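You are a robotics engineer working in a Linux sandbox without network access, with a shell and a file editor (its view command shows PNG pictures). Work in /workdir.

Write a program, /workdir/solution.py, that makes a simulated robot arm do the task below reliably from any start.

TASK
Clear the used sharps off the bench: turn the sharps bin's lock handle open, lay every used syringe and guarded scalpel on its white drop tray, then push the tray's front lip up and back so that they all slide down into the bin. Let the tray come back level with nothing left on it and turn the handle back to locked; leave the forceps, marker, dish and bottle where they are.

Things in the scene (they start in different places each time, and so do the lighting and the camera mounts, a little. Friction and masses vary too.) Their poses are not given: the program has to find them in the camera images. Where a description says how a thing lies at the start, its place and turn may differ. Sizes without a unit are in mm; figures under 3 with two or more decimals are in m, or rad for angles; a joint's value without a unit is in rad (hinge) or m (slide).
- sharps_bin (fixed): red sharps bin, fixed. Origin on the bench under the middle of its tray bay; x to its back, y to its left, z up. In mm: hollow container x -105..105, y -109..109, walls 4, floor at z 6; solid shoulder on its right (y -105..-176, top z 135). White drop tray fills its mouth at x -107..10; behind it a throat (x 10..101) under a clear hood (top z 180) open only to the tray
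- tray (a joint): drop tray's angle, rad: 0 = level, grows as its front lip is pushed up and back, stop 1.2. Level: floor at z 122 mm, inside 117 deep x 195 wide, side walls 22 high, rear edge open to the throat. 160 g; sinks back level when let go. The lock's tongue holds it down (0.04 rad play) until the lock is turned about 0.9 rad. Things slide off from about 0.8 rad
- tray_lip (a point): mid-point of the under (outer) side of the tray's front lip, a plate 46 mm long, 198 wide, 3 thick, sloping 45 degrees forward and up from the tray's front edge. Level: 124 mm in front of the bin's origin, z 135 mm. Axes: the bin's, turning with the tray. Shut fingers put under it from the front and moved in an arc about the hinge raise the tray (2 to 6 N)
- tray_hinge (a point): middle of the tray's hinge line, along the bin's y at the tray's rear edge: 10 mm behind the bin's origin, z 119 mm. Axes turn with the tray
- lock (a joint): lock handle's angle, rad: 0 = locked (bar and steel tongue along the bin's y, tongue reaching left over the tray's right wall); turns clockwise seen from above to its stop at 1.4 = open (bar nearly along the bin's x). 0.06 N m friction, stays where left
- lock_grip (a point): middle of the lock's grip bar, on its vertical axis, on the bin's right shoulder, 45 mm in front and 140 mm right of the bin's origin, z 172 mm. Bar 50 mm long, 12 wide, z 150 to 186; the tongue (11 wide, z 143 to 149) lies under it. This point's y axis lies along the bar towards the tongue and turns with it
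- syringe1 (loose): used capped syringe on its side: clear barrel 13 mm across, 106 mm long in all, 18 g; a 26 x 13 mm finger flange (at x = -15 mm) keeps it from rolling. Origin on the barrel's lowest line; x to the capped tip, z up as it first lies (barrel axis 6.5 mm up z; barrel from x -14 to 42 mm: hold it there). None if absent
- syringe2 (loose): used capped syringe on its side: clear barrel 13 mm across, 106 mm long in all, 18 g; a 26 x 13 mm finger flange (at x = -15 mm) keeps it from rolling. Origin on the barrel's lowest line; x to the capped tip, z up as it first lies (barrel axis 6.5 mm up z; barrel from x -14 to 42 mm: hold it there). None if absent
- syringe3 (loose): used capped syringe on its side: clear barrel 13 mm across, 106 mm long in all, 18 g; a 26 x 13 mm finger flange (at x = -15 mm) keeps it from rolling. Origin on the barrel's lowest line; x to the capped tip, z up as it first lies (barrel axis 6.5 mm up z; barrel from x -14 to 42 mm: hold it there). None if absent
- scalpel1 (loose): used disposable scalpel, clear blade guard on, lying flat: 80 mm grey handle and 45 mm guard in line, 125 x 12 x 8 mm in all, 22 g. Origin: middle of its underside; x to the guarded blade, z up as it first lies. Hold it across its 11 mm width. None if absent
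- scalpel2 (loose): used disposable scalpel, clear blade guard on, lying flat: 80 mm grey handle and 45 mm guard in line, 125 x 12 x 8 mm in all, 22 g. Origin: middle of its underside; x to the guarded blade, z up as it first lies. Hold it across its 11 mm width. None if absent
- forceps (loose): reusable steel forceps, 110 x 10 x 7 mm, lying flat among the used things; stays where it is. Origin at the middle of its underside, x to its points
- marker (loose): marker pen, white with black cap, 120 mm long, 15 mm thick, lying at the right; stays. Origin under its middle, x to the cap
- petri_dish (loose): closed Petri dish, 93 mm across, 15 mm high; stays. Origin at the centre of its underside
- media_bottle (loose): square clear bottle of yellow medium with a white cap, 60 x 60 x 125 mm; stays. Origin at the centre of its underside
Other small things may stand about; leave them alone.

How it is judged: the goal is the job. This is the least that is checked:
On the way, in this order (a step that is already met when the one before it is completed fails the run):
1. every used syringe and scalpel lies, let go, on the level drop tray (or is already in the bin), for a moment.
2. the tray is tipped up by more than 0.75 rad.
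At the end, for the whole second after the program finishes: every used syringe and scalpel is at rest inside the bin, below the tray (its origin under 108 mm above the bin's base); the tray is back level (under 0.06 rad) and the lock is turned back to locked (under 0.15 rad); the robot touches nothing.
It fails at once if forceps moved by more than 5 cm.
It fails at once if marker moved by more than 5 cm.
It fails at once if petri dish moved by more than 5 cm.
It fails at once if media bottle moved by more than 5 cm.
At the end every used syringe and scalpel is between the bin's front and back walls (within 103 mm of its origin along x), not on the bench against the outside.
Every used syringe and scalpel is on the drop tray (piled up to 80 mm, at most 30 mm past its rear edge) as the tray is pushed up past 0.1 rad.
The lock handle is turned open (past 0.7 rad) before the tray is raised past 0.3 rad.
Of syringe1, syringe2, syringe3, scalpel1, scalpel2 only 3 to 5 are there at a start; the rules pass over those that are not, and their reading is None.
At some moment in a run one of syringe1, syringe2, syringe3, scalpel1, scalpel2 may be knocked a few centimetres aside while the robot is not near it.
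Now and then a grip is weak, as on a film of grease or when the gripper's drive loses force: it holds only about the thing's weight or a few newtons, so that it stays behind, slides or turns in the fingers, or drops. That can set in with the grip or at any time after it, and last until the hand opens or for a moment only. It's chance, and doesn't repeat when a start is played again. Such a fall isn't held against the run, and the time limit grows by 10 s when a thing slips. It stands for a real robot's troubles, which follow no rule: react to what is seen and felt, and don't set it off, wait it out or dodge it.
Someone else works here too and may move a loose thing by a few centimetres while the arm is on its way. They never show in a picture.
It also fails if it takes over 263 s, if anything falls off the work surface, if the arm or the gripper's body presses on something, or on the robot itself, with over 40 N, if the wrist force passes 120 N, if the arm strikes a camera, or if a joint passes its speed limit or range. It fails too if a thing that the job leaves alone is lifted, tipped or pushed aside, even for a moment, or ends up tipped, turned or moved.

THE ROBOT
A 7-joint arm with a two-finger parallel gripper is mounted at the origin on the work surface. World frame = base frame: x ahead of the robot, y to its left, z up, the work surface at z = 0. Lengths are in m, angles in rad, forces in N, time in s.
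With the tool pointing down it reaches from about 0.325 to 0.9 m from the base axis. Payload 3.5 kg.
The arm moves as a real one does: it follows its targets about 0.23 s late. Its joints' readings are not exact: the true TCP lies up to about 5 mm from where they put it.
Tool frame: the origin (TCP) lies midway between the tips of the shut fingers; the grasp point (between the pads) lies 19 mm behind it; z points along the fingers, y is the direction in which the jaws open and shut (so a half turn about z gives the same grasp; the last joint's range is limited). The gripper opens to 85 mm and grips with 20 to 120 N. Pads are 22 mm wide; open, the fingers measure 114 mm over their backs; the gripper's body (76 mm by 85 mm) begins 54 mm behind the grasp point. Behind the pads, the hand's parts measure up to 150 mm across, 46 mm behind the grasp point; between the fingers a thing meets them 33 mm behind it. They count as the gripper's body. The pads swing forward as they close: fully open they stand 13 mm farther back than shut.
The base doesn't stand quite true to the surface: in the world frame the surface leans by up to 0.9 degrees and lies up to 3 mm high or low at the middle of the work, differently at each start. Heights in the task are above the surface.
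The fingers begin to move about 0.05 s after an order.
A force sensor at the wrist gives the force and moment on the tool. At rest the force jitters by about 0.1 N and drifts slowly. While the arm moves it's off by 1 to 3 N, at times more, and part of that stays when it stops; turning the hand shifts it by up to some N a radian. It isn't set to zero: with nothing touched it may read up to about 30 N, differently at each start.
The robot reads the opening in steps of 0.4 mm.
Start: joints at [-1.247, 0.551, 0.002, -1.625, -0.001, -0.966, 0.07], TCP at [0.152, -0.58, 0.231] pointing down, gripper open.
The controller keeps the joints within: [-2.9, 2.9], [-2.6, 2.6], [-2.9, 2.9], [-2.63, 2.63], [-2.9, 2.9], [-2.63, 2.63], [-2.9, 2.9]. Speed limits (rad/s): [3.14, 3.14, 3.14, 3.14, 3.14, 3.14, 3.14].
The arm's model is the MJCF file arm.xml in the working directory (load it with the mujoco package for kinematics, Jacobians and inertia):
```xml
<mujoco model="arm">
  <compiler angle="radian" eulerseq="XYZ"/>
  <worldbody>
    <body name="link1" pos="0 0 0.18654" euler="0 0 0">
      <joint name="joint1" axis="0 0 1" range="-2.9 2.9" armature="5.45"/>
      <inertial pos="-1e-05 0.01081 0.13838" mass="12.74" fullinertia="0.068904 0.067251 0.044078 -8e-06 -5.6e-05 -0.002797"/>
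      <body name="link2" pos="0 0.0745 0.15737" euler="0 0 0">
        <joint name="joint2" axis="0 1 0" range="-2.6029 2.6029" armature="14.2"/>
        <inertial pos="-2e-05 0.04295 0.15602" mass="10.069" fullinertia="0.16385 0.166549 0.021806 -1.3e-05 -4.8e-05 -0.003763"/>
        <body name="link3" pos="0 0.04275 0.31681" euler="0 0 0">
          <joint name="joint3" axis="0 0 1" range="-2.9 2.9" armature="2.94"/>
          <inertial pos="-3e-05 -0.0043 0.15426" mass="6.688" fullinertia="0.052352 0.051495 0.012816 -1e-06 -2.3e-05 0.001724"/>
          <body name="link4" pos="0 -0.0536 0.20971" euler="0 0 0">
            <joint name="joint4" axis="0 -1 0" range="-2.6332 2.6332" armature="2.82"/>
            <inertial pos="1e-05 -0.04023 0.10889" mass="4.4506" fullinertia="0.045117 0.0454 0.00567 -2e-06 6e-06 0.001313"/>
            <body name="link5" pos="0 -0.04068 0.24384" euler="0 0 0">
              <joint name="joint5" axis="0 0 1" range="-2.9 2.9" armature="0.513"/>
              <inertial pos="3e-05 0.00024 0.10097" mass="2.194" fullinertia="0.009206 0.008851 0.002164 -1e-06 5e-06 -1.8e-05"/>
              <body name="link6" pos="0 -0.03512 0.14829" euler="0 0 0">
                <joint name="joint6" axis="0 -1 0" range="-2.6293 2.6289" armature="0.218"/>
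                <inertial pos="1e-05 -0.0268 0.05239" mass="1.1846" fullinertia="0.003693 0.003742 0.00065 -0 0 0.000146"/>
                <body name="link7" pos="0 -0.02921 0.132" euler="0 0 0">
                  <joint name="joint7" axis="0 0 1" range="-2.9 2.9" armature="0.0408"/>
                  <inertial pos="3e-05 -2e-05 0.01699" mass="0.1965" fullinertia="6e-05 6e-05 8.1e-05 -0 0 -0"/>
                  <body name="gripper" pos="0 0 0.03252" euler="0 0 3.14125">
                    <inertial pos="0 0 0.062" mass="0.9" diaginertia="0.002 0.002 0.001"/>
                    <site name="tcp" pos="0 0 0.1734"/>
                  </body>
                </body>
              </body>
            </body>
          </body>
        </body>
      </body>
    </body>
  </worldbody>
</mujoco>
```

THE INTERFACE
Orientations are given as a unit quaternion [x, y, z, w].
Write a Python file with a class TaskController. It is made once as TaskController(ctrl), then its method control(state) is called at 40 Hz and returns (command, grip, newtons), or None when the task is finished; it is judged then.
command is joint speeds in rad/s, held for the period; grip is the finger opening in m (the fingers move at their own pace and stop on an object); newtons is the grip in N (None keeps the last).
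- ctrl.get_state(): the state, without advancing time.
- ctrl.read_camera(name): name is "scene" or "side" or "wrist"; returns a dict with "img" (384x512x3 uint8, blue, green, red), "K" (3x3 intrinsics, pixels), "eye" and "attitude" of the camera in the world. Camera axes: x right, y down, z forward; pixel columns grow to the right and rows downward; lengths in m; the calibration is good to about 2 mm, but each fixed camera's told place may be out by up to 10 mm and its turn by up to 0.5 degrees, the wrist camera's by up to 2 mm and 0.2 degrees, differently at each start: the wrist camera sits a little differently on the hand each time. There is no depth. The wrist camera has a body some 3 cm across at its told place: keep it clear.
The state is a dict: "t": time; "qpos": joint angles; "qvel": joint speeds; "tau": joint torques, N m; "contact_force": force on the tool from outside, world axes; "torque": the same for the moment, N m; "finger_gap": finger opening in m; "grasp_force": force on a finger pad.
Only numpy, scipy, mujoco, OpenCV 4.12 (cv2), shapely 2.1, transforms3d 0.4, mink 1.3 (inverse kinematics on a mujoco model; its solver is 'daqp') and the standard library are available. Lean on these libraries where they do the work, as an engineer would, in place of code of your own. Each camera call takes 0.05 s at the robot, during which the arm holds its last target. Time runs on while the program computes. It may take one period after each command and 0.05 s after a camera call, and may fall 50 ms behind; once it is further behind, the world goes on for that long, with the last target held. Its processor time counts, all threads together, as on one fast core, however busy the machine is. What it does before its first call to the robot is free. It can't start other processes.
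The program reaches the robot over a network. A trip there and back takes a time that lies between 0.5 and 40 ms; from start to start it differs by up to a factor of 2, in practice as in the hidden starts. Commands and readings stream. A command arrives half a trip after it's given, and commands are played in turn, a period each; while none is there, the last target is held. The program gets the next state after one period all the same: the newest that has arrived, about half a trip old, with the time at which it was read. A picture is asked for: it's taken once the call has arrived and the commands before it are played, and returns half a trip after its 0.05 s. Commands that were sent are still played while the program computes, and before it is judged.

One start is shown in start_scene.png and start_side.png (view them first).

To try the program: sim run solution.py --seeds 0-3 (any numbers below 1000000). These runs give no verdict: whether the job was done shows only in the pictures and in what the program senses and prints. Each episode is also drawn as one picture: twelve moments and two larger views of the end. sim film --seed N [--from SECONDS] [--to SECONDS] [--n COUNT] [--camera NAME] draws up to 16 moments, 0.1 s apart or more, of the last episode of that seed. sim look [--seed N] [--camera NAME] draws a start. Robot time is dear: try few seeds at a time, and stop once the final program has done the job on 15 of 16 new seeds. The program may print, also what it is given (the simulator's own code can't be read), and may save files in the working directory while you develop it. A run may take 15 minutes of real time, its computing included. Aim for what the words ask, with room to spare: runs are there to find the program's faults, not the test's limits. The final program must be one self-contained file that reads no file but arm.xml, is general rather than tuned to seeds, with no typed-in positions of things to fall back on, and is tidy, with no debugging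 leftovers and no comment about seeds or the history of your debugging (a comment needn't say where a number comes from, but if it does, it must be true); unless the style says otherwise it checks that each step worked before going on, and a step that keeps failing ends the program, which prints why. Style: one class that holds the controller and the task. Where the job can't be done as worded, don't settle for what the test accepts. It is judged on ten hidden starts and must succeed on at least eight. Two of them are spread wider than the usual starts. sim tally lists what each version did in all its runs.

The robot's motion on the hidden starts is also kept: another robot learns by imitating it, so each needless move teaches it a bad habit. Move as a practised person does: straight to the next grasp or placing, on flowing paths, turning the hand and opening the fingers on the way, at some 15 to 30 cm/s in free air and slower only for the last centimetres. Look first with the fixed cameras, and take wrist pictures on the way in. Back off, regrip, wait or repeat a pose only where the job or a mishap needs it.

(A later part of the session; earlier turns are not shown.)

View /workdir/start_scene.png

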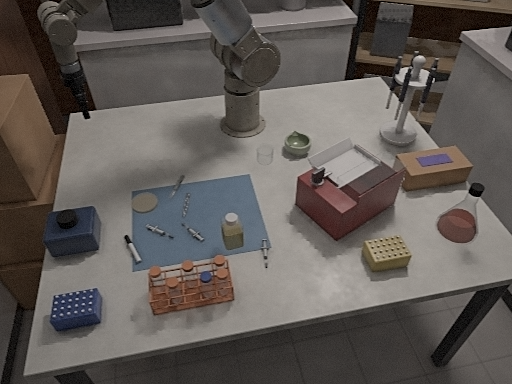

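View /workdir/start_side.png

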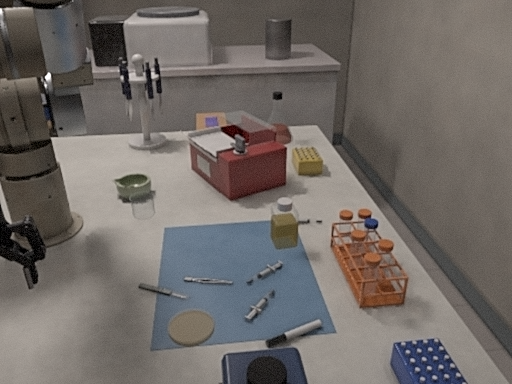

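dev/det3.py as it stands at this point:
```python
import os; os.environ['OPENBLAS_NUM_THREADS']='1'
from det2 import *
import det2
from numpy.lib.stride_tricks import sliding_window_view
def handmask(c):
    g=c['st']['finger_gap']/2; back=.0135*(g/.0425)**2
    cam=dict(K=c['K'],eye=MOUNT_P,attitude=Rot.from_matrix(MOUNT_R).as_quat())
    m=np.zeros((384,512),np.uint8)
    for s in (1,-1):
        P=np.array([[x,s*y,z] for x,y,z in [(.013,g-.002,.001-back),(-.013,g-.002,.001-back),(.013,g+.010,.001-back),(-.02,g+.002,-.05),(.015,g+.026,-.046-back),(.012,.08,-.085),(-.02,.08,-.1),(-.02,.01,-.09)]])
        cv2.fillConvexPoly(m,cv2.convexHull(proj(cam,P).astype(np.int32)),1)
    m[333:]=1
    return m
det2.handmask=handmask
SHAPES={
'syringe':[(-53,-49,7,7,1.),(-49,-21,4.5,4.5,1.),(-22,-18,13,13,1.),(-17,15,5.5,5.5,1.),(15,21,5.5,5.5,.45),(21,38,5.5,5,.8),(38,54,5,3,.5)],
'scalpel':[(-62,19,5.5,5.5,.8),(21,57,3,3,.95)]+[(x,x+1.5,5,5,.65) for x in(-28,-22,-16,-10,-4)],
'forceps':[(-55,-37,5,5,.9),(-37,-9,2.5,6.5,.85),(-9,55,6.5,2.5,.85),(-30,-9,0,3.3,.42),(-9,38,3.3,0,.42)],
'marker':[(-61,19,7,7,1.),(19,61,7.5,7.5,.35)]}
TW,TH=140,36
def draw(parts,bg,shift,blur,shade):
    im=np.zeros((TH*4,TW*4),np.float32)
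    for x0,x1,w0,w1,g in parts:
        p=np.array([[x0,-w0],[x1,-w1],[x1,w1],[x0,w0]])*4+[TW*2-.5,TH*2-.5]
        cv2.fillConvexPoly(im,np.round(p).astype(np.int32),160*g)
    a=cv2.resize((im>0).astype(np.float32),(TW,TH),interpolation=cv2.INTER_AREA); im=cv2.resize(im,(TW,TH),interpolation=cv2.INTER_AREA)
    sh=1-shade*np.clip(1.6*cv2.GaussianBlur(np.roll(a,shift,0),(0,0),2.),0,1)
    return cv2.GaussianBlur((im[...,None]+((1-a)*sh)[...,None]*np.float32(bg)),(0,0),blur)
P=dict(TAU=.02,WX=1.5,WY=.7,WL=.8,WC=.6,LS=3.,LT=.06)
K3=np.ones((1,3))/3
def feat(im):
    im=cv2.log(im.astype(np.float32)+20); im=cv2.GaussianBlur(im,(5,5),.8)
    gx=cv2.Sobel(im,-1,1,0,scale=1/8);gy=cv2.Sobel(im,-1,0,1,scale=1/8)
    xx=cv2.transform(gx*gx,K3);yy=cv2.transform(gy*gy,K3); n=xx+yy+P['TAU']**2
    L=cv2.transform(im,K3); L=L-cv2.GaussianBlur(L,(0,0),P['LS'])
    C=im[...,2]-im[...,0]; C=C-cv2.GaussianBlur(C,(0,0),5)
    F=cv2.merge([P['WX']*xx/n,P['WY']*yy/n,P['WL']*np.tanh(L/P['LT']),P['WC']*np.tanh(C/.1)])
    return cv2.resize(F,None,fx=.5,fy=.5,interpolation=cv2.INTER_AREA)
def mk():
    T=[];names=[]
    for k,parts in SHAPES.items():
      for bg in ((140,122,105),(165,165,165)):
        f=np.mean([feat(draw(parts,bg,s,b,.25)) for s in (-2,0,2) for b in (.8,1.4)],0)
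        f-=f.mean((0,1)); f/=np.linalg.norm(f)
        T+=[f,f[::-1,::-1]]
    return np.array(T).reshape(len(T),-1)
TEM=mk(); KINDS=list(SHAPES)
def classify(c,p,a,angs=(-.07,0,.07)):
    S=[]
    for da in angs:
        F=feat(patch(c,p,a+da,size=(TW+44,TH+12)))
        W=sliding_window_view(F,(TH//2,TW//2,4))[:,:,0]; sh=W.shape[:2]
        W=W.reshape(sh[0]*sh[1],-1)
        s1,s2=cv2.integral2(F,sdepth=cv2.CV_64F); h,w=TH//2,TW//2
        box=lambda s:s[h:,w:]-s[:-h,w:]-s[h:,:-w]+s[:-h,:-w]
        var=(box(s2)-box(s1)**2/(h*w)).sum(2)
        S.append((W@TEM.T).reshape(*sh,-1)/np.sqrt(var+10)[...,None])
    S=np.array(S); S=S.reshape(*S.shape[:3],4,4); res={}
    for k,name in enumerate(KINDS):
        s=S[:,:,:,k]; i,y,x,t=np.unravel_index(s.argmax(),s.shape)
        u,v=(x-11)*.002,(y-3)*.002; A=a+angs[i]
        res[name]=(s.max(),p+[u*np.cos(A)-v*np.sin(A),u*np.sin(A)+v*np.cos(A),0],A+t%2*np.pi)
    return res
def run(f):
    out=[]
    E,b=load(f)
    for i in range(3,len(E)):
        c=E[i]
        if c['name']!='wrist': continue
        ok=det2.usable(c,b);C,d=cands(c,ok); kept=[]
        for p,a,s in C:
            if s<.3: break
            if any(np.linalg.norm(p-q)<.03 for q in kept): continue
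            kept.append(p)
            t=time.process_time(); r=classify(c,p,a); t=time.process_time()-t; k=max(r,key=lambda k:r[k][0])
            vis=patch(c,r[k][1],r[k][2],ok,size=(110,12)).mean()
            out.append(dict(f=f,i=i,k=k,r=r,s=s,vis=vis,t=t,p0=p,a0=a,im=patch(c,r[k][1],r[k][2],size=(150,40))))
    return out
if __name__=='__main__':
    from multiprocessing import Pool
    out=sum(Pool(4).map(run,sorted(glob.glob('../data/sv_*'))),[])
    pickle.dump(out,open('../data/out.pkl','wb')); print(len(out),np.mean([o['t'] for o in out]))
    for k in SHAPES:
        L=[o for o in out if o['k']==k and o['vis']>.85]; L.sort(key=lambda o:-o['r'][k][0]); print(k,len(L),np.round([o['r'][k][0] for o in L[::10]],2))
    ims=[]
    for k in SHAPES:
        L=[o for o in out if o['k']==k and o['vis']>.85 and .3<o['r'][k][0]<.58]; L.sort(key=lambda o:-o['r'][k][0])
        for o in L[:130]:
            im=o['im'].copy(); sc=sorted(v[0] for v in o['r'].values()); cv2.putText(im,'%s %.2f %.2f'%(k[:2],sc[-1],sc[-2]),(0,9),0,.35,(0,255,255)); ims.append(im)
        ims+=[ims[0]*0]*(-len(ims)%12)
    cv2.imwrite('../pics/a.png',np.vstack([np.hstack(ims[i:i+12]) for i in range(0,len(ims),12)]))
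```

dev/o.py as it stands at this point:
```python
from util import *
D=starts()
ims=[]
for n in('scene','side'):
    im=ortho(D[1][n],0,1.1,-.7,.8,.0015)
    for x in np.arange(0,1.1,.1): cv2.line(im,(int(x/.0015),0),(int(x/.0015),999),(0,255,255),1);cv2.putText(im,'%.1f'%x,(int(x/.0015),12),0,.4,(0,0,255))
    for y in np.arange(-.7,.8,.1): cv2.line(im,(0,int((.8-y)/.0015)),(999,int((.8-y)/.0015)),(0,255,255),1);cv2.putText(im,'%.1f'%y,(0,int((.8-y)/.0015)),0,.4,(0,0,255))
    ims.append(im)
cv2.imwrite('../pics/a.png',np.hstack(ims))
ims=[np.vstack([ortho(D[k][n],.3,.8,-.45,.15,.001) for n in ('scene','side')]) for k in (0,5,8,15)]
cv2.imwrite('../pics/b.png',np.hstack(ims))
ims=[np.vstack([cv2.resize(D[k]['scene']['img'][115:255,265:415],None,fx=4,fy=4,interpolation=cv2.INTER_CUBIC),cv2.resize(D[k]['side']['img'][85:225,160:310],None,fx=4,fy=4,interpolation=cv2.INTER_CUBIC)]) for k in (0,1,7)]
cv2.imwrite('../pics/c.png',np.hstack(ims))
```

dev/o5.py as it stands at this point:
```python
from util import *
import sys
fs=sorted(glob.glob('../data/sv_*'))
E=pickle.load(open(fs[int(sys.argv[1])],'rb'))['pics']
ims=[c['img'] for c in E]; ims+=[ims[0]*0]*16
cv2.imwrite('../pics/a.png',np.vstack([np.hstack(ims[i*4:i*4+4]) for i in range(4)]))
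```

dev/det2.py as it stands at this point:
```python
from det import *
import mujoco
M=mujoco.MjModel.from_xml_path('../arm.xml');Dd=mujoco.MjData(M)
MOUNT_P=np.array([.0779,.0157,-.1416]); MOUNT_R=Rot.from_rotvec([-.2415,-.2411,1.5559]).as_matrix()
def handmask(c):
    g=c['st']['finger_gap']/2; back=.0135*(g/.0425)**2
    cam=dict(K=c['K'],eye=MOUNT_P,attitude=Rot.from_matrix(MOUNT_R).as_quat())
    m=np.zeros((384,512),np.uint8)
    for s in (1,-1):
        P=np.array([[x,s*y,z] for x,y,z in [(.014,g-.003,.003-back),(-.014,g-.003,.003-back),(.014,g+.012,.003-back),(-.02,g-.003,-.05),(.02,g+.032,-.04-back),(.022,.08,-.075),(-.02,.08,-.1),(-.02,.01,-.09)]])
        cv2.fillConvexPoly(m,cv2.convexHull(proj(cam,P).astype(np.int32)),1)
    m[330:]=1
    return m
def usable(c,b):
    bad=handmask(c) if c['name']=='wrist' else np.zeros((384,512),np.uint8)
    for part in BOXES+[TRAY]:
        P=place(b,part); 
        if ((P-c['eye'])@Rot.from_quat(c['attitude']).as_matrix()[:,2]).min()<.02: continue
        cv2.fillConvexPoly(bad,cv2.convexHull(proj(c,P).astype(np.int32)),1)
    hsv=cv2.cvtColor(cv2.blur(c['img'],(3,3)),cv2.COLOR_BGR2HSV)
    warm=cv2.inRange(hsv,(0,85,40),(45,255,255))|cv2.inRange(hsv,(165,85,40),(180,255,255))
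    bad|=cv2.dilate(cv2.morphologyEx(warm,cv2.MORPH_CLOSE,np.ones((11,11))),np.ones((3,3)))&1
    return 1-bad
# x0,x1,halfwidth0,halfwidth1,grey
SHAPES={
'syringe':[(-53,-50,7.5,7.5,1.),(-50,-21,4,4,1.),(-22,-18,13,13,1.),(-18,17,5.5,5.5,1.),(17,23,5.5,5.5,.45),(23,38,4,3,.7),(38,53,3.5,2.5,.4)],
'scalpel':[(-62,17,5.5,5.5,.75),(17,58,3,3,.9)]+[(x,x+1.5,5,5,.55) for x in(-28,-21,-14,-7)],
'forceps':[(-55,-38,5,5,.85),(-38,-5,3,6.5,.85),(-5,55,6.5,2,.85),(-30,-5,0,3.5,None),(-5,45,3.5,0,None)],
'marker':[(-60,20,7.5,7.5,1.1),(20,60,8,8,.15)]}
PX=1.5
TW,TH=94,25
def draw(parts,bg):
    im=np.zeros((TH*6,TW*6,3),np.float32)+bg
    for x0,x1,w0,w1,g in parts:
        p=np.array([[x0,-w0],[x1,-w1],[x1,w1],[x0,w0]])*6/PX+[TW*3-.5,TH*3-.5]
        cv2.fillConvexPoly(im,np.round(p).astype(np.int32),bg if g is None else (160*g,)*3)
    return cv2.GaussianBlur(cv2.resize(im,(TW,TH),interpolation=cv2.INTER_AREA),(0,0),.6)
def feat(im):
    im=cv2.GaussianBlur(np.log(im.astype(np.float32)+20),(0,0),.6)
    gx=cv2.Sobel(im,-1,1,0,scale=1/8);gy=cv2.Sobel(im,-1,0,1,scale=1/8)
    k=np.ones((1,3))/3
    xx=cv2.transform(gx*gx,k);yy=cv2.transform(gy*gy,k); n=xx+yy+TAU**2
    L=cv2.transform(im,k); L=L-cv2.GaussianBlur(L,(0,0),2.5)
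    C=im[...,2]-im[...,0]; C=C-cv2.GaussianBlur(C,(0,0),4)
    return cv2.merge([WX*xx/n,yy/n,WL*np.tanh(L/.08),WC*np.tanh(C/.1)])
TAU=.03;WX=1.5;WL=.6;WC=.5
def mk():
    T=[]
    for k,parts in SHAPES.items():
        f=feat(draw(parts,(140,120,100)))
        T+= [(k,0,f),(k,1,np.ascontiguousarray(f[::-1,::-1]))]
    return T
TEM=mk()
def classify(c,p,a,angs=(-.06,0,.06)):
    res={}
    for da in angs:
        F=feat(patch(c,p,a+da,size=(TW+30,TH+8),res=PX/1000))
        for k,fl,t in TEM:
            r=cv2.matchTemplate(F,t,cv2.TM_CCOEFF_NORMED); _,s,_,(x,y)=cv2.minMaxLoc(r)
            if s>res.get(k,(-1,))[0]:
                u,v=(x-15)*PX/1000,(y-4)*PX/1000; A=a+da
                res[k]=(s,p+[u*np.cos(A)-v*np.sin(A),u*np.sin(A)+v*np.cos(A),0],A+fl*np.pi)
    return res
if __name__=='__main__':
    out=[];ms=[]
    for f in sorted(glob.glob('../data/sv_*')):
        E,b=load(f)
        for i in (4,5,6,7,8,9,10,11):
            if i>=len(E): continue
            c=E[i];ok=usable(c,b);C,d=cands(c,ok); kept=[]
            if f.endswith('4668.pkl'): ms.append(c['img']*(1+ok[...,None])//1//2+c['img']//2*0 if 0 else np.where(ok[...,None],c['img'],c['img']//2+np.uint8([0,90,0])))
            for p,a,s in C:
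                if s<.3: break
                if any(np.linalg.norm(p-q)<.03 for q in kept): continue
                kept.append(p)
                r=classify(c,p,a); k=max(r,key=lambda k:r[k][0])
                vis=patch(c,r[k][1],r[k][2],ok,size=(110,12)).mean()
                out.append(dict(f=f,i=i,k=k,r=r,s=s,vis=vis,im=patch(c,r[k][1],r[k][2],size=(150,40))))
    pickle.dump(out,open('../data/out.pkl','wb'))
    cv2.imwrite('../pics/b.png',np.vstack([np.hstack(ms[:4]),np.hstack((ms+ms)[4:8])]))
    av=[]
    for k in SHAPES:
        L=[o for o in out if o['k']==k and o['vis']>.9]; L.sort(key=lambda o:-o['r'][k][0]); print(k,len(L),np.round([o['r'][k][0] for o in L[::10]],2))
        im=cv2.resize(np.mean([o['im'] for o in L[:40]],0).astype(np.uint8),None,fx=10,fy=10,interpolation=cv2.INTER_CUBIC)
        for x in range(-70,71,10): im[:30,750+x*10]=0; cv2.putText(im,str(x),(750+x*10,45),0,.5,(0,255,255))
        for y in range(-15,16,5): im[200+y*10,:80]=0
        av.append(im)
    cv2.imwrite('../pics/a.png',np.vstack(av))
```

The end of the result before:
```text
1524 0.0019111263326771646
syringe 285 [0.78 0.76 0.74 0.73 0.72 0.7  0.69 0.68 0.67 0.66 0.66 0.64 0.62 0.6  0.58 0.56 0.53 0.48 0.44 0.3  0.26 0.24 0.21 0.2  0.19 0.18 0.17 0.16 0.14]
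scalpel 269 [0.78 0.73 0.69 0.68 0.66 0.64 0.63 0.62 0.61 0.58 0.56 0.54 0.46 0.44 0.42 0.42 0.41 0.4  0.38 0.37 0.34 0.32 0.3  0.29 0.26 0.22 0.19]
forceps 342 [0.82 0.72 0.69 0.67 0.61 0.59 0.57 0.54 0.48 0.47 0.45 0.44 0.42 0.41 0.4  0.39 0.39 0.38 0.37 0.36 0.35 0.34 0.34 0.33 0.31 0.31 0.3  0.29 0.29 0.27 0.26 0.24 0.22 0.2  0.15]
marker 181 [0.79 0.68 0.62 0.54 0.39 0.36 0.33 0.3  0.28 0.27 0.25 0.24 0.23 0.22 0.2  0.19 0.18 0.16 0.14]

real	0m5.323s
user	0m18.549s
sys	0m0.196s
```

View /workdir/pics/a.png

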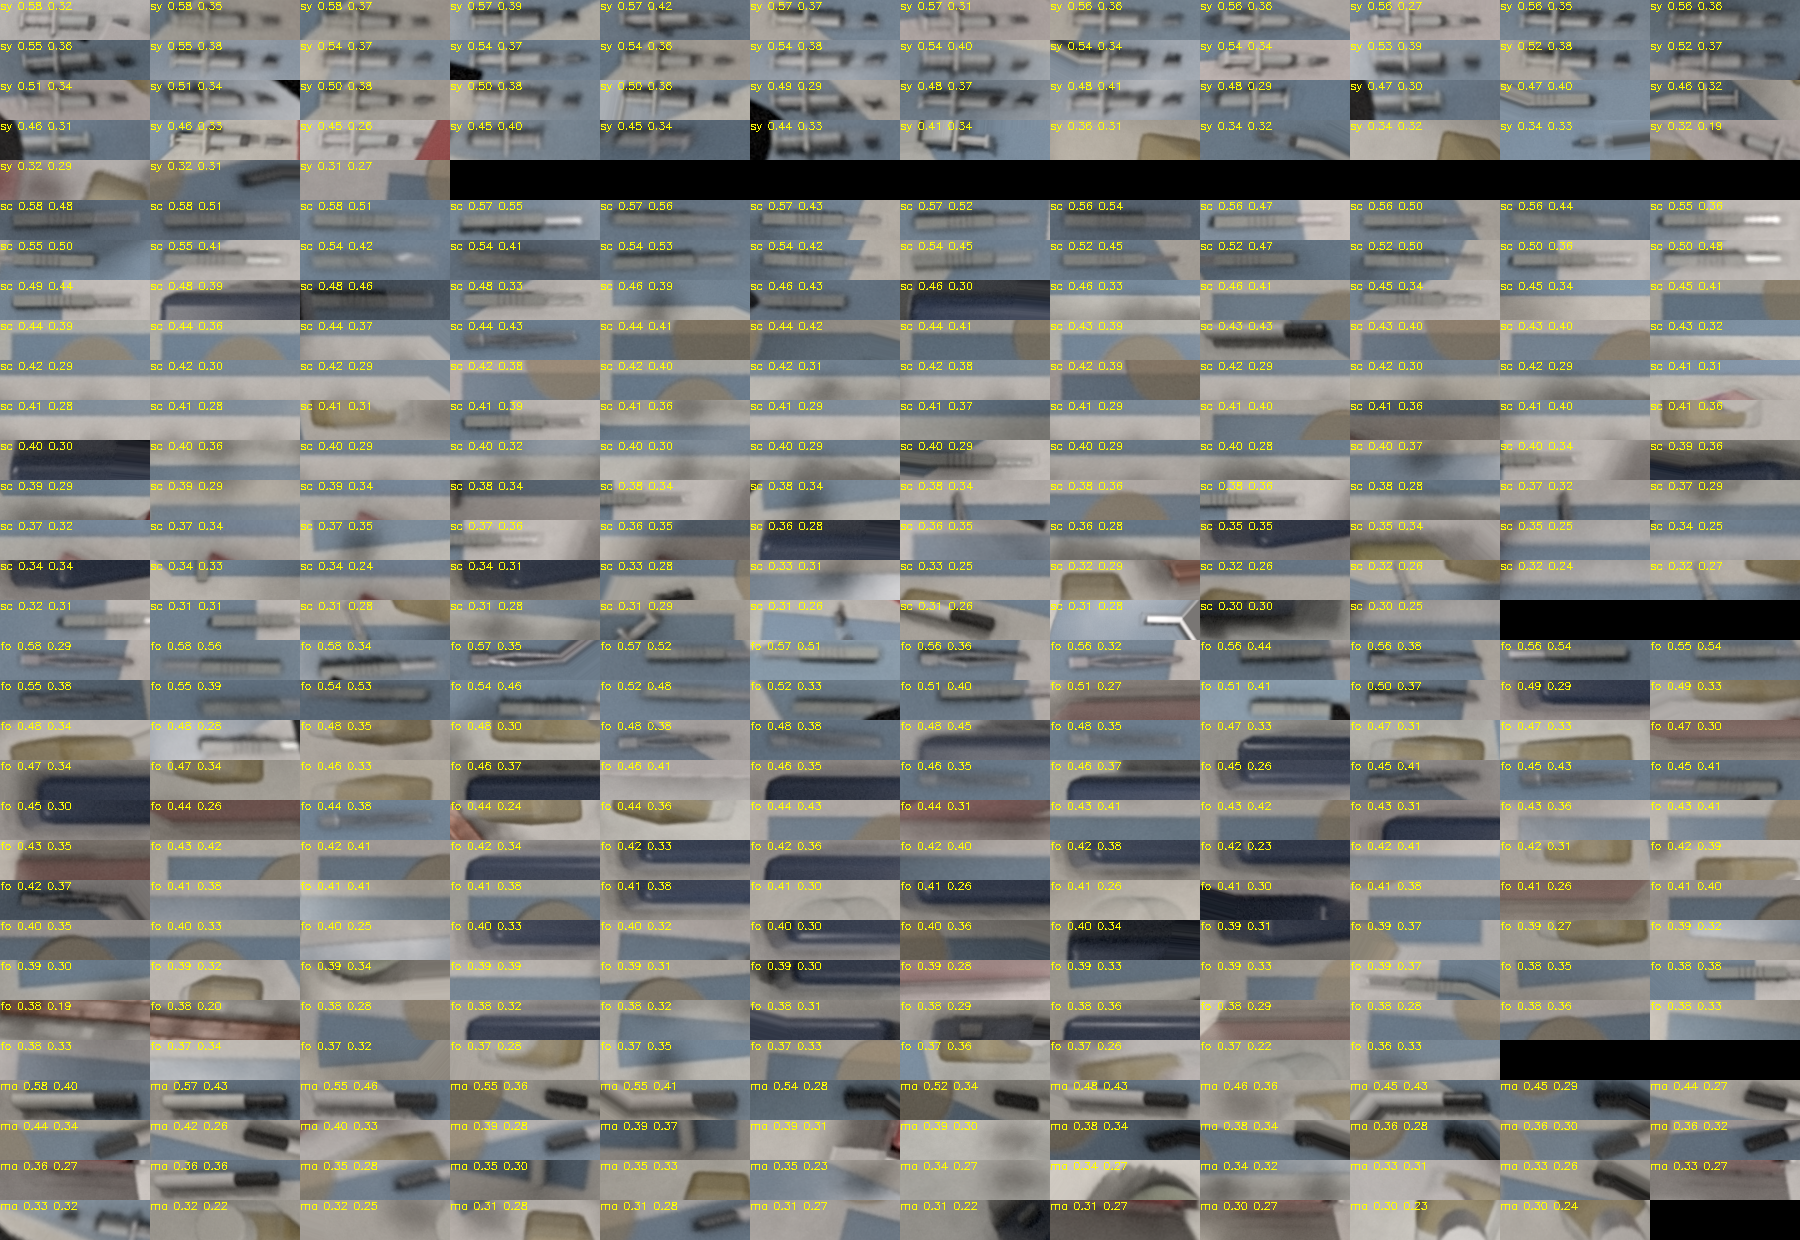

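```bash
cd /workdir/dev; cat > det4.py <<'E'
import os; os.environ['OPENBLAS_NUM_THREADS']='1'
from det3 import *
import det3, det2
# x0,x1,w0,w1,grey lo,grey hi,opacity
SHAPES={
'syringe':[(-53,-49,7,7,.9,1.1,1),(-49,-21,4.5,4.5,.9,1.1,1),(-17,38,6.3,6.3,.8,1,.25),(-22,-18,13,13,.85,1.1,1),(-17,15,5.3,5.3,.9,1.1,1),(15,21,5.5,5.5,.35,.6,1),(38,54,5,3,.35,.65,1)],
'scalpel':[(18,62,6,6,.7,1.1,.2),(-62,19,5.5,5.5,.76,.84,1),(21,57,3,3,.65,1.5,1)]+[(x,x+1.5,5,5,.4,.7,.4) for x in(-28,-22,-16,-10,-4)],
'forceps':[(-55,-37,5,5,.55,1.3,1),(-37,-9,2.5,6.5,.6,1.1,1),(-9,55,6.5,2.5,.6,1.1,1),(-30,-9,0,3.3,.3,.6,1),(-9,38,3.3,0,.3,.6,1)],
'marker':[(-61,19,7,7,.9,1.15,1),(19,61,7.5,7.5,.15,.45,1)]}
TW,TH=140,36
Y,X=np.mgrid[:TH,:TW].astype(np.float32); X-=(TW-1)/2; Y-=(TH-1)/2
def synth(rng,parts,off):
    U=rng.uniform
    def ground():
        r=rng.random()
        return np.float32((140,122,105) if r<.5 else (170,170,170) if r<.85 else U(30,170,3))*U(.8,1.15)
    im=np.zeros((TH,TW,3),np.float32)+(ground() if parts is None else np.float32([(140,122,105),(170,170,170)][int(rng.random()<.4)])*U(.8,1.15))
    for k in range(rng.integers(1,4) if parts is None else int(rng.random()<.4)):
        a=rng.normal(0,.06) if rng.random()<(.7 if parts is None else .3) else U(0,np.pi)
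        d=(Y-U(-14,14))*np.cos(a)+(X-U(-60,60))*np.sin(a)
        m=np.clip(.5+d*rng.choice([-1,1])/rng.choice([1,1,6,15]),0,1)[...,None]
        im+=m*((ground() if rng.random()<.7 else im*U(.55,.9))-im)
    if parts is not None:
        x=(X-off[0]-U(-1,1))*U(.97,1.03); y=(Y-off[1]-U(-1,1)+X*U(-.035,.035))*U(.92,1.12)
        def cover(dx,dy):
            return [(al*np.clip(.5+np.minimum(np.minimum(x-dx-x0,x1-x+dx),w0+(w1-w0)*(x-dx-x0)/(x1-x0)-abs(y-dy)),0,1))[...,None] for x0,x1,w0,w1,_,_,al in parts]
        sh=cv2.GaussianBlur(np.max(cover(*rng.normal(0,2.5,2)),0),(0,0),U(1,3))
        im*=1-U(.05,.5)*np.clip(1.5*sh,0,1)[...,None]
        greys=[160*U(p[4],p[5]) for p in parts]; lean=rng.normal(0,1.2,2)
        for s,dim in ((-1,U(.45,1)),(1,U(.9,1.1))):
            for m,g in zip(cover(*(s*lean)),greys): im+=m*(g*dim-im)
    im=cv2.GaussianBlur(im*U(.65,1.2)+rng.normal(0,U(2,8),(TH,TW,1)).astype(np.float32),(0,0),U(.6,1.6))
    return np.clip(im,0,255)
def train(n=500,lam=30.,seed=0):
    rng=np.random.default_rng(seed); F=[];Yy=[]
    for k,parts in enumerate(list(SHAPES.values())+[None]):
        for i in range(n*(1+(parts is None))):
            miss=parts is not None and i%4==0
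            off=(rng.choice([-1,1])*rng.uniform(8,45),rng.uniform(-8,8)) if miss else (0,0)
            f=feat(synth(rng,parts,off)); y=np.zeros(8)
            if parts is not None and not miss: y[2*k]=1
            F+=[f.ravel(),f[::-1,::-1].ravel()]; Yy+=[y,np.roll(y,1)]
    F=np.array(F);Yy=np.array(Yy,np.float32)
    import scipy.linalg
    m=F.mean(0);F-=m
    W=scipy.linalg.solve(F.T@F+lam*len(F)/1000*np.eye(F.shape[1],dtype=np.float32),F.T@(Yy-Yy.mean(0)),assume_a='pos')
    return W,Yy.mean(0)-m@W
KINDS=list(SHAPES)
def classify(c,p,a,angs=(-.07,0,.07)):
    S=[]
    for da in angs:
        F=feat(patch(c,p,a+da,size=(TW+44,TH+12)))
        W=sliding_window_view(F,(TH//2,TW//2,4))[:,:,0]; sh=W.shape[:2]
        S.append((W.reshape(sh[0]*sh[1],-1)@WT+B).reshape(*sh,4,2))
    S=np.array(S); res={}
    for k,name in enumerate(KINDS):
        s=S[:,:,:,k]; i,y,x,t=np.unravel_index(s.argmax(),s.shape)
        u,v=(x-11)*.002,(y-3)*.002; A=a+angs[i]
        res[name]=(s.max(),p+[u*np.cos(A)-v*np.sin(A),u*np.sin(A)+v*np.cos(A),0],A+t%2*np.pi)
    return res
det3.classify=classify
if __name__=='__main__':
    t=time.time(); WT,B=train(lam=float(sys.argv[1])); print(time.time()-t)
    rng=np.random.default_rng(1)
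    cv2.imwrite('../pics/b.png',np.vstack([np.hstack([synth(rng,p,(0,0)) for i in range(12)]) for p in (list(SHAPES.values())+[None])*2]).astype(np.uint8))
    from multiprocessing import Pool
    out=sum(Pool(4).map(run,sorted(glob.glob('../data/sv_*'))),[])
    pickle.dump(out,open('../data/out.pkl','wb')); print(len(out),np.mean([o['t'] for o in out]))
    for k in SHAPES:
        L=[o for o in out if o['k']==k and o['vis']>.85]; L.sort(key=lambda o:-o['r'][k][0]); print(k,len(L),np.round([o['r'][k][0] for o in L[::10]],2))
    ims=[]
    for k in SHAPES:
        L=[o for o in out if o['k']==k and o['vis']>.85 and .27<o['r'][k][0]<.7]; L.sort(key=lambda o:-o['r'][k][0])
        for o in L[:130]:
            im=o['im'].copy(); sc=sorted(v[0] for v in o['r'].values()); cv2.putText(im,'%s %.2f %.2f'%(k[:2],sc[-1],sc[-2]),(0,9),0,.35,(0,255,255)); ims.append(im)
        ims+=[ims[0]*0]*(-len(ims)%12)
    cv2.imwrite('../pics/a.png',np.vstack([np.hstack(ims[i:i+12]) for i in range(0,len(ims),12)]))
E
time python det4.py 300
```

View /workdir/pics/a.png

```text
4.936992645263672
1524 0.0019757085045931776
syringe 220 [1.04 1.   0.98 0.96 0.93 0.92 0.91 0.9  0.89 0.88 0.86 0.85 0.84 0.82 0.81 0.78 0.74 0.69 0.44 0.36 0.3  0.26]
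scalpel 343 [0.93 0.79 0.73 0.71 0.68 0.64 0.62 0.6  0.57 0.54 0.51 0.47 0.46 0.44 0.42 0.4  0.37 0.36 0.34 0.33 0.32 0.31 0.3  0.29 0.28 0.27 0.26 0.23 0.23 0.21 0.2  0.18 0.17 0.16 0.11]
forceps 405 [0.9  0.82 0.74 0.7  0.67 0.62 0.56 0.52 0.48 0.46 0.45 0.44 0.42 0.41 0.4  0.39 0.38 0.38 0.37 0.37 0.36 0.36 0.35 0.34 0.34 0.33 0.33 0.32 0.32 0.31 0.31 0.29 0.29 0.28 0.27 0.25 0.23 0.22 0.21
 0.19 0.14]
marker 100 [0.95 0.82 0.73 0.65 0.52 0.4  0.36 0.33 0.29 0.21]

real	0m11.129s
user	0m25.155s
sys	0m0.690s
```

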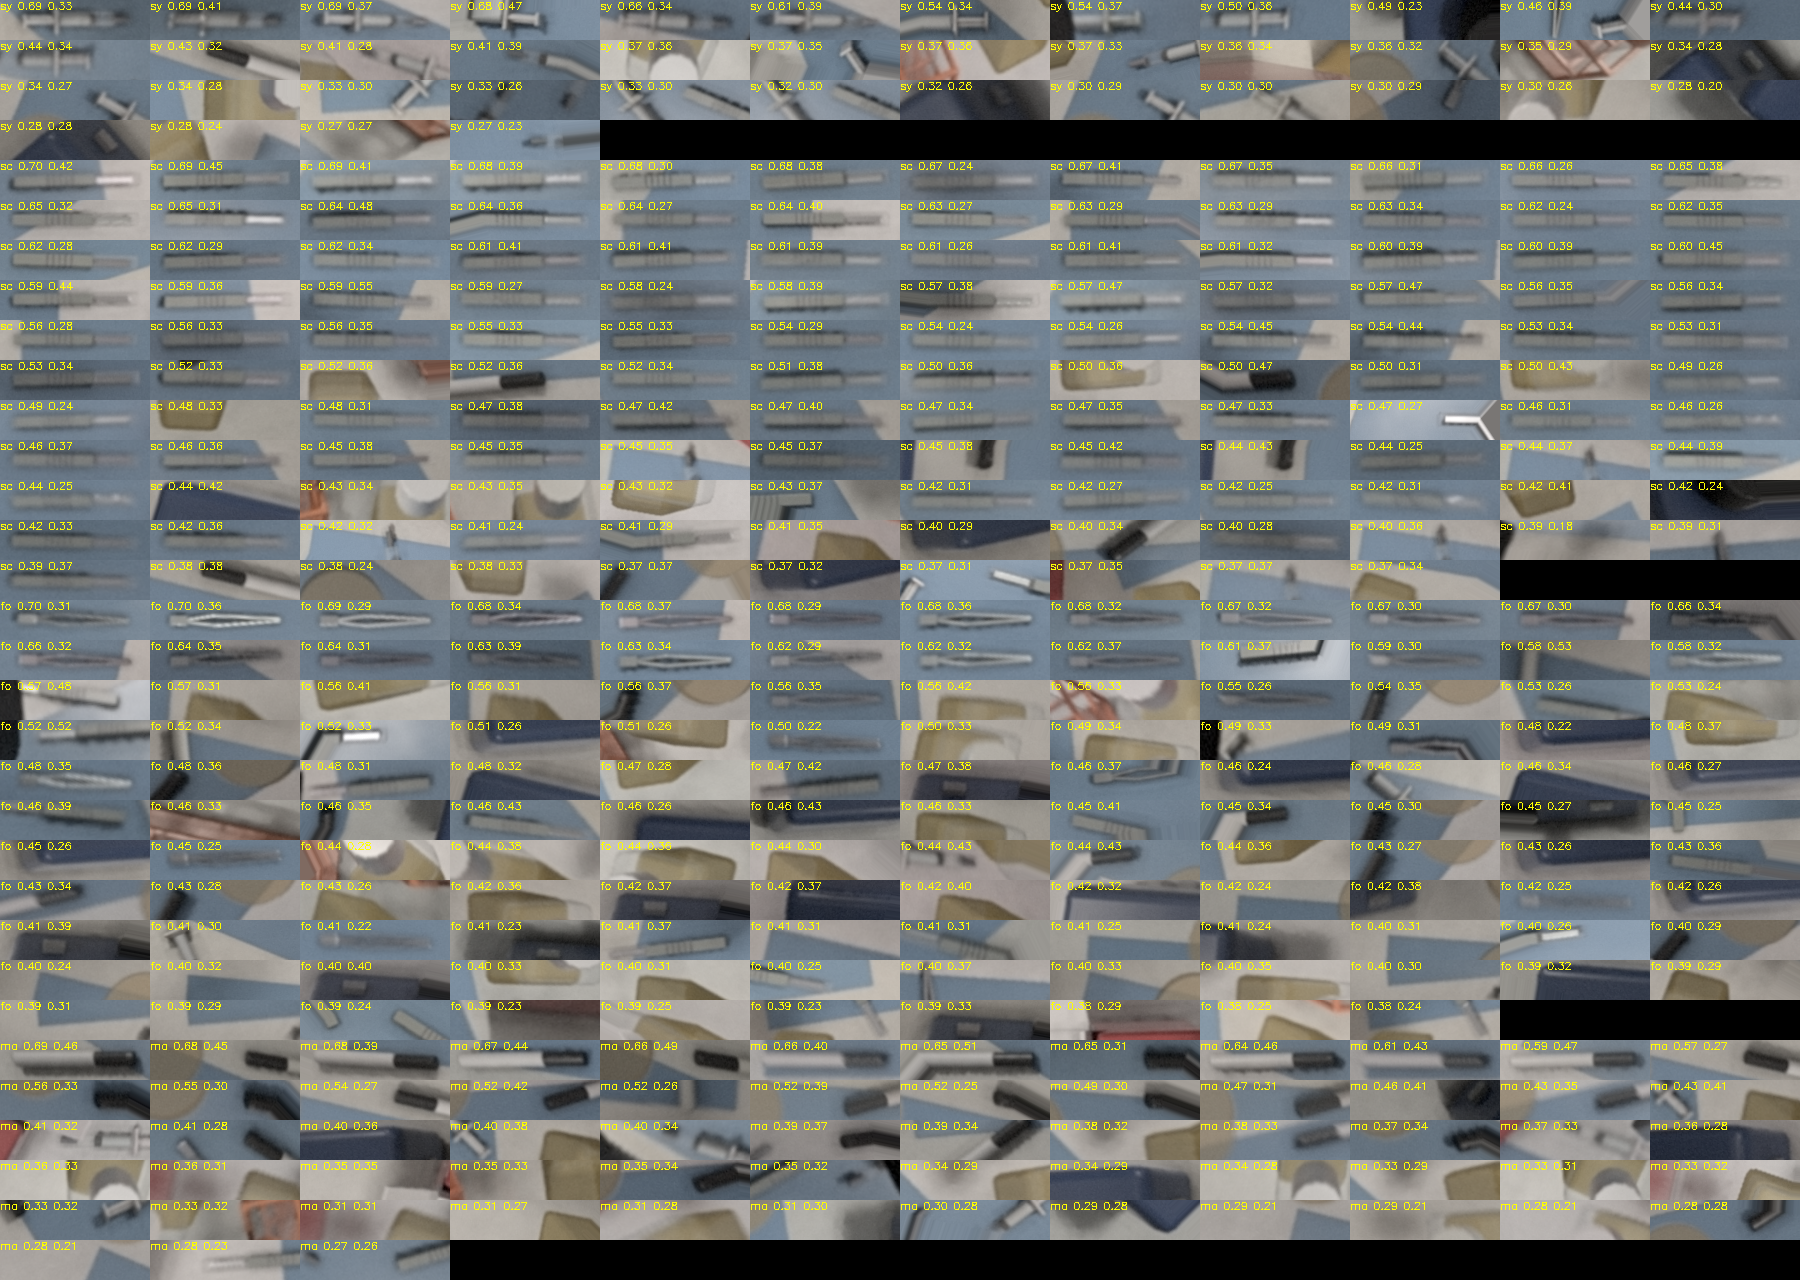

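```bash
cd /workdir/dev; cat > det5.py <<'E'
import os; os.environ['OPENBLAS_NUM_THREADS']='1'
from det3 import *
import det3, det2
from scipy.special import softmax
# x0,x1,w0,w1,grey lo,grey hi,opacity
SHAPES={
'syringe':[(-17,38,6.3,6.3,.8,1,.25),(-53,-49,7,7,.9,1.1,1),(-49,-21,4.5,4.5,.9,1.1,1),(-22,-18,13,13,.85,1.1,1),(-17,15,5.3,5.3,.9,1.1,1),(15,21,5.5,5.5,.35,.6,1),(38,54,5,3,.35,.65,1)],
'scalpel':[(18,62,6,6,.7,1.1,.25),(-62,19,5.5,5.5,.74,.84,1),(21,57,3,3,.65,1.5,1)]+[(x,x+1,5,5,.6,.78,1) for x in(-28,-22,-16,-10,-4)],
'forceps':[(-55,-37,5,5,.55,1.3,1),(-37,-9,2.5,6.5,.6,1.1,1),(-9,55,6.5,2.5,.6,1.1,1),(-30,-9,0,3.3,.3,.6,1),(-9,38,3.3,0,.3,.6,1)],
'marker':[(-61,19,7,7,.9,1.15,1),(19,61,7.5,7.5,.15,.45,1)]}
TW,TH=140,36
KINDS=list(SHAPES)
def poly(im,pts,col): cv2.fillConvexPoly(im,((pts+[TW/2,TH/2])*2*16-8).astype(np.int32),tuple(map(float,col)),shift=4)
def rot(a): return np.array([[np.cos(a),np.sin(a)],[-np.sin(a),np.cos(a)]])
def thing(rng,im,base,parts,off,a):
    U=rng.uniform
    A=np.diag([U(.97,1.03),U(.85,1.08)])@rot(a)
    Q=[np.array([[x0,-w0],[x1,-w1],[x1,w1],[x0,w0]])@A+off for x0,x1,w0,w1,*_ in parts]
    sh=np.zeros(im.shape[:2],np.uint8); d=rng.normal(0,2.2,2)
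    for q,p in zip(Q,parts): poly(sh,q+d,[255*p[6]])
    k=int(U(2,12)); sh=cv2.blur(cv2.dilate(sh,None,iterations=int(U(0,4))),(k,k))
    im[:]=cv2.multiply(im,cv2.cvtColor(cv2.convertScaleAbs(sh,alpha=-U(.05,.5),beta=255),cv2.COLOR_GRAY2BGR),scale=1/255)
    lean=rng.normal(0,1.2,2); cols=[160*U(p[4],p[5]) for p in parts]; tint=1+rng.normal(0,.015,3)
    for s,dim in ((-1,U(.45,1)),(1,U(.88,1.12))):
        for q,g,p in zip(Q,cols,parts): poly(im,q+s*lean,p[6]*g*dim*tint+(1-p[6])*base)
def synth(rng,k):
    U=rng.uniform
    G=np.array([(140,122,105),(170,170,170)],float)*U(.8,1.15,(2,1))+rng.normal(0,5,(2,3))
    if rng.random()<.4: G=G[::-1]
    im=np.empty((TH*2,TW*2,3),np.uint8); im[:]=G[0]
    for j in range(rng.integers(0,4) if k==4 else rng.choice([0,0,1,1,2])):
        a=rng.normal(0,.08) if rng.random()<.5 else U(0,np.pi)
        r=rng.random(); far=r>.7 and k<4
        box=np.array([[-1,0],[1,0],[1,1],[-1,1]])*[U(15,200),U(8,100)*rng.choice([-1,1])]
        at=np.array([U(-70,70),U(-18,18)])
        if far: box=abs(box); box[0,0]=box[3,0]=0; a=U(-.5,.5); s=rng.choice([-1,1]); box*=s; at=s*np.array([U(55,70),U(-30,10)])
        poly(im,box@rot(a)+at,G[1] if r<.45 else G[0]*U(.65,1.2) if r<.7 else U(20,170)*U(.6,1.2,3))
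        if .45<r<.7: b=int(U(4,40)); im=cv2.blur(im,(b,b))
    if k<4:
        if rng.random()<.2: thing(rng,im,G[0],SHAPES[KINDS[rng.integers(4)]],[U(-40,40),U(18,34)*rng.choice([-1,1])],rng.normal(0,.12))
        thing(rng,im,G[0],SHAPES[KINDS[k]],U(-1.2,1.2,2),U(-.04,.04))
    elif rng.random()<.65:
        r=rng.random(); s=rng.choice([-1,1])
        off,a=([s*U(8,70),U(-4,4)],U(-.08,.08)) if r<.45 else ([U(-25,25),s*U(4.5,16)],U(-.1,.1)) if r<.75 else ([U(-50,50),U(-15,15)],s*U(.14,.5)**2*6)
        thing(rng,im,G[0],SHAPES[KINDS[rng.integers(4)]],off,a)
    im=cv2.resize(im,(TW,TH),interpolation=cv2.INTER_AREA)*np.float32(U(.65,1.2))
    im=cv2.GaussianBlur(im+U(2,9)*rng.standard_normal((TH,TW,1),np.float32),(0,0),U(.6,1.7))
    return np.clip(im,0,255)
def train(n=16000,hid=48,steps=2500,seed=0):
    rng=np.random.default_rng(seed); t=time.time()
    lab=rng.choice(5,n,p=[.1,.17,.13,.06,.54]); F=np.array([feat(synth(rng,k)) for k in lab]); print('gen',time.time()-t)
    W=[(rng.standard_normal(s)*sc).astype(np.float32) for s,sc in (((F[0].size,hid),.01),(hid,0),((hid,9),.1),(9,0))]
    M=[np.zeros_like(w) for w in W]; V=[np.zeros_like(w) for w in W]
    for i in range(steps):
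        j=rng.integers(n,size=128); x=F[j]; y=2*lab[j]
        x[::2]=x[::2,::-1]; x[64:]=x[64:,:,::-1]; y[64:]+=y[64:]<8
        x=x.reshape(128,-1); h=np.maximum(x@W[0]+W[1],0)
        e=softmax(h@W[2]+W[3],1); e[np.arange(128),y]-=1; e/=128; dh=e@W[2].T*(h>0)
        lr=1e-3*(1-i/steps)
        for w,g,m,v in zip(W,(x.T@dh,dh.sum(0),h.T@e,e.sum(0)),M,V):
            g=g+WD*w; m+=.1*(g-m); v+=.01*(g*g-v); w-=lr*m/(np.sqrt(v)+1e-6)
    print('train',time.time()-t)
    return W
WD=.005
def classify(c,p,a,angs=(-.07,0,.07)):
    S=[]
    for da in angs:
        F=feat(patch(c,p,a+da,size=(TW+44,TH+12)))
        X=sliding_window_view(F,(TH//2,TW//2,4))[:,:,0]; sh=X.shape[:2]
        z=np.maximum(X.reshape(sh[0]*sh[1],-1)@NET[0]+NET[1],0)@NET[2]+NET[3]
        S.append((z[:,:8]-z[:,8:]).reshape(*sh,4,2))
    S=np.array(S); res={}
    for k,name in enumerate(KINDS):
        s=S[:,:,:,k]; i,y,x,t=np.unravel_index(s.argmax(),s.shape)
        u,v=(x-11)*.002,(y-3)*.002; A=a+angs[i]
        res[name]=(s.max(),p+[u*np.cos(A)-v*np.sin(A),u*np.sin(A)+v*np.cos(A),0],A+t%2*np.pi)
    return res
det3.classify=classify
if __name__=='__main__':
    NET=train(); pickle.dump(NET,open('../data/net.pkl','wb'))
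    rng=np.random.default_rng(1)
    cv2.imwrite('../pics/b.png',np.vstack([np.hstack([synth(rng,p) for i in range(12)]) for p in [0,1,2,3,4,4]*2]).astype(np.uint8))
    from multiprocessing import Pool
    out=sum(Pool(4).map(run,sorted(glob.glob('../data/sv_*'))),[])
    pickle.dump(out,open('../data/out.pkl','wb')); print(len(out),np.mean([o['t'] for o in out]))
    for k in SHAPES:
        L=[o for o in out if o['k']==k and o['vis']>.85]; L.sort(key=lambda o:-o['r'][k][0]); print(k,len(L),np.round([o['r'][k][0] for o in L[::10]],1))
    ims=[]
    for k in SHAPES:
        L=[o for o in out if o['k']==k and o['vis']>.85 and -1<o['r'][k][0]<4]; L.sort(key=lambda o:-o['r'][k][0])
        for o in L[:130]:
            im=o['im'].copy(); sc=sorted(v[0] for v in o['r'].values()); cv2.putText(im,'%s %.1f %.1f'%(k[:2],sc[-1],sc[-2]),(0,9),0,.35,(0,255,255)); ims.append(im)
        ims+=[ims[0]*0]*(-len(ims)%12)
    cv2.imwrite('../pics/a.png',np.vstack([np.hstack(ims[i:i+12]) for i in range(0,len(ims),12)]))
E
time python det5.py
```

View /workdir/pics/a.png

View /workdir/pics/b.png

```text
gen 10.31400442123413
train 15.603717565536499
1524 0.0030187801443569582
syringe 278 [10.4  9.3  8.9  8.6  8.1  7.7  7.4  7.   6.7  6.4  6.2  5.6  5.3  4.7  4.3  4.   3.1  1.6 -2.3 -2.8 -3.1 -3.6 -4.  -4.3 -4.7 -5.  -5.5 -6.6]
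scalpel 454 [10.2  8.8  8.2  7.7  7.3  7.   6.6  6.2  6.   5.5  4.8  4.1  3.6  2.7  0.6  0.1 -0.3 -0.6 -0.8 -1.3 -1.5 -1.6 -1.9 -2.1 -2.2 -2.4 -2.6 -2.9 -3.1 -3.3 -3.4 -3.5 -3.6 -3.8 -3.9 -4.  -4.1 -4.3 -4.5
 -4.8 -4.9 -5.1 -5.3 -5.8 -6.1 -7.4]
forceps 320 [11.   9.1  8.2  7.7  7.2  6.1  4.3  3.   1.1  0.6  0.1 -0.2 -0.5 -0.8 -1.  -1.2 -1.7 -1.9 -2.  -2.2 -2.5 -2.7 -2.9 -3.1 -3.4 -3.7 -4.  -4.1 -4.4 -4.8 -5.2 -5.9]
marker 62 [10.8  7.4  4.4 -1.  -3.1 -3.7 -5.5]

real	0m22.172s
user	0m37.378s
sys	0m0.621s
```

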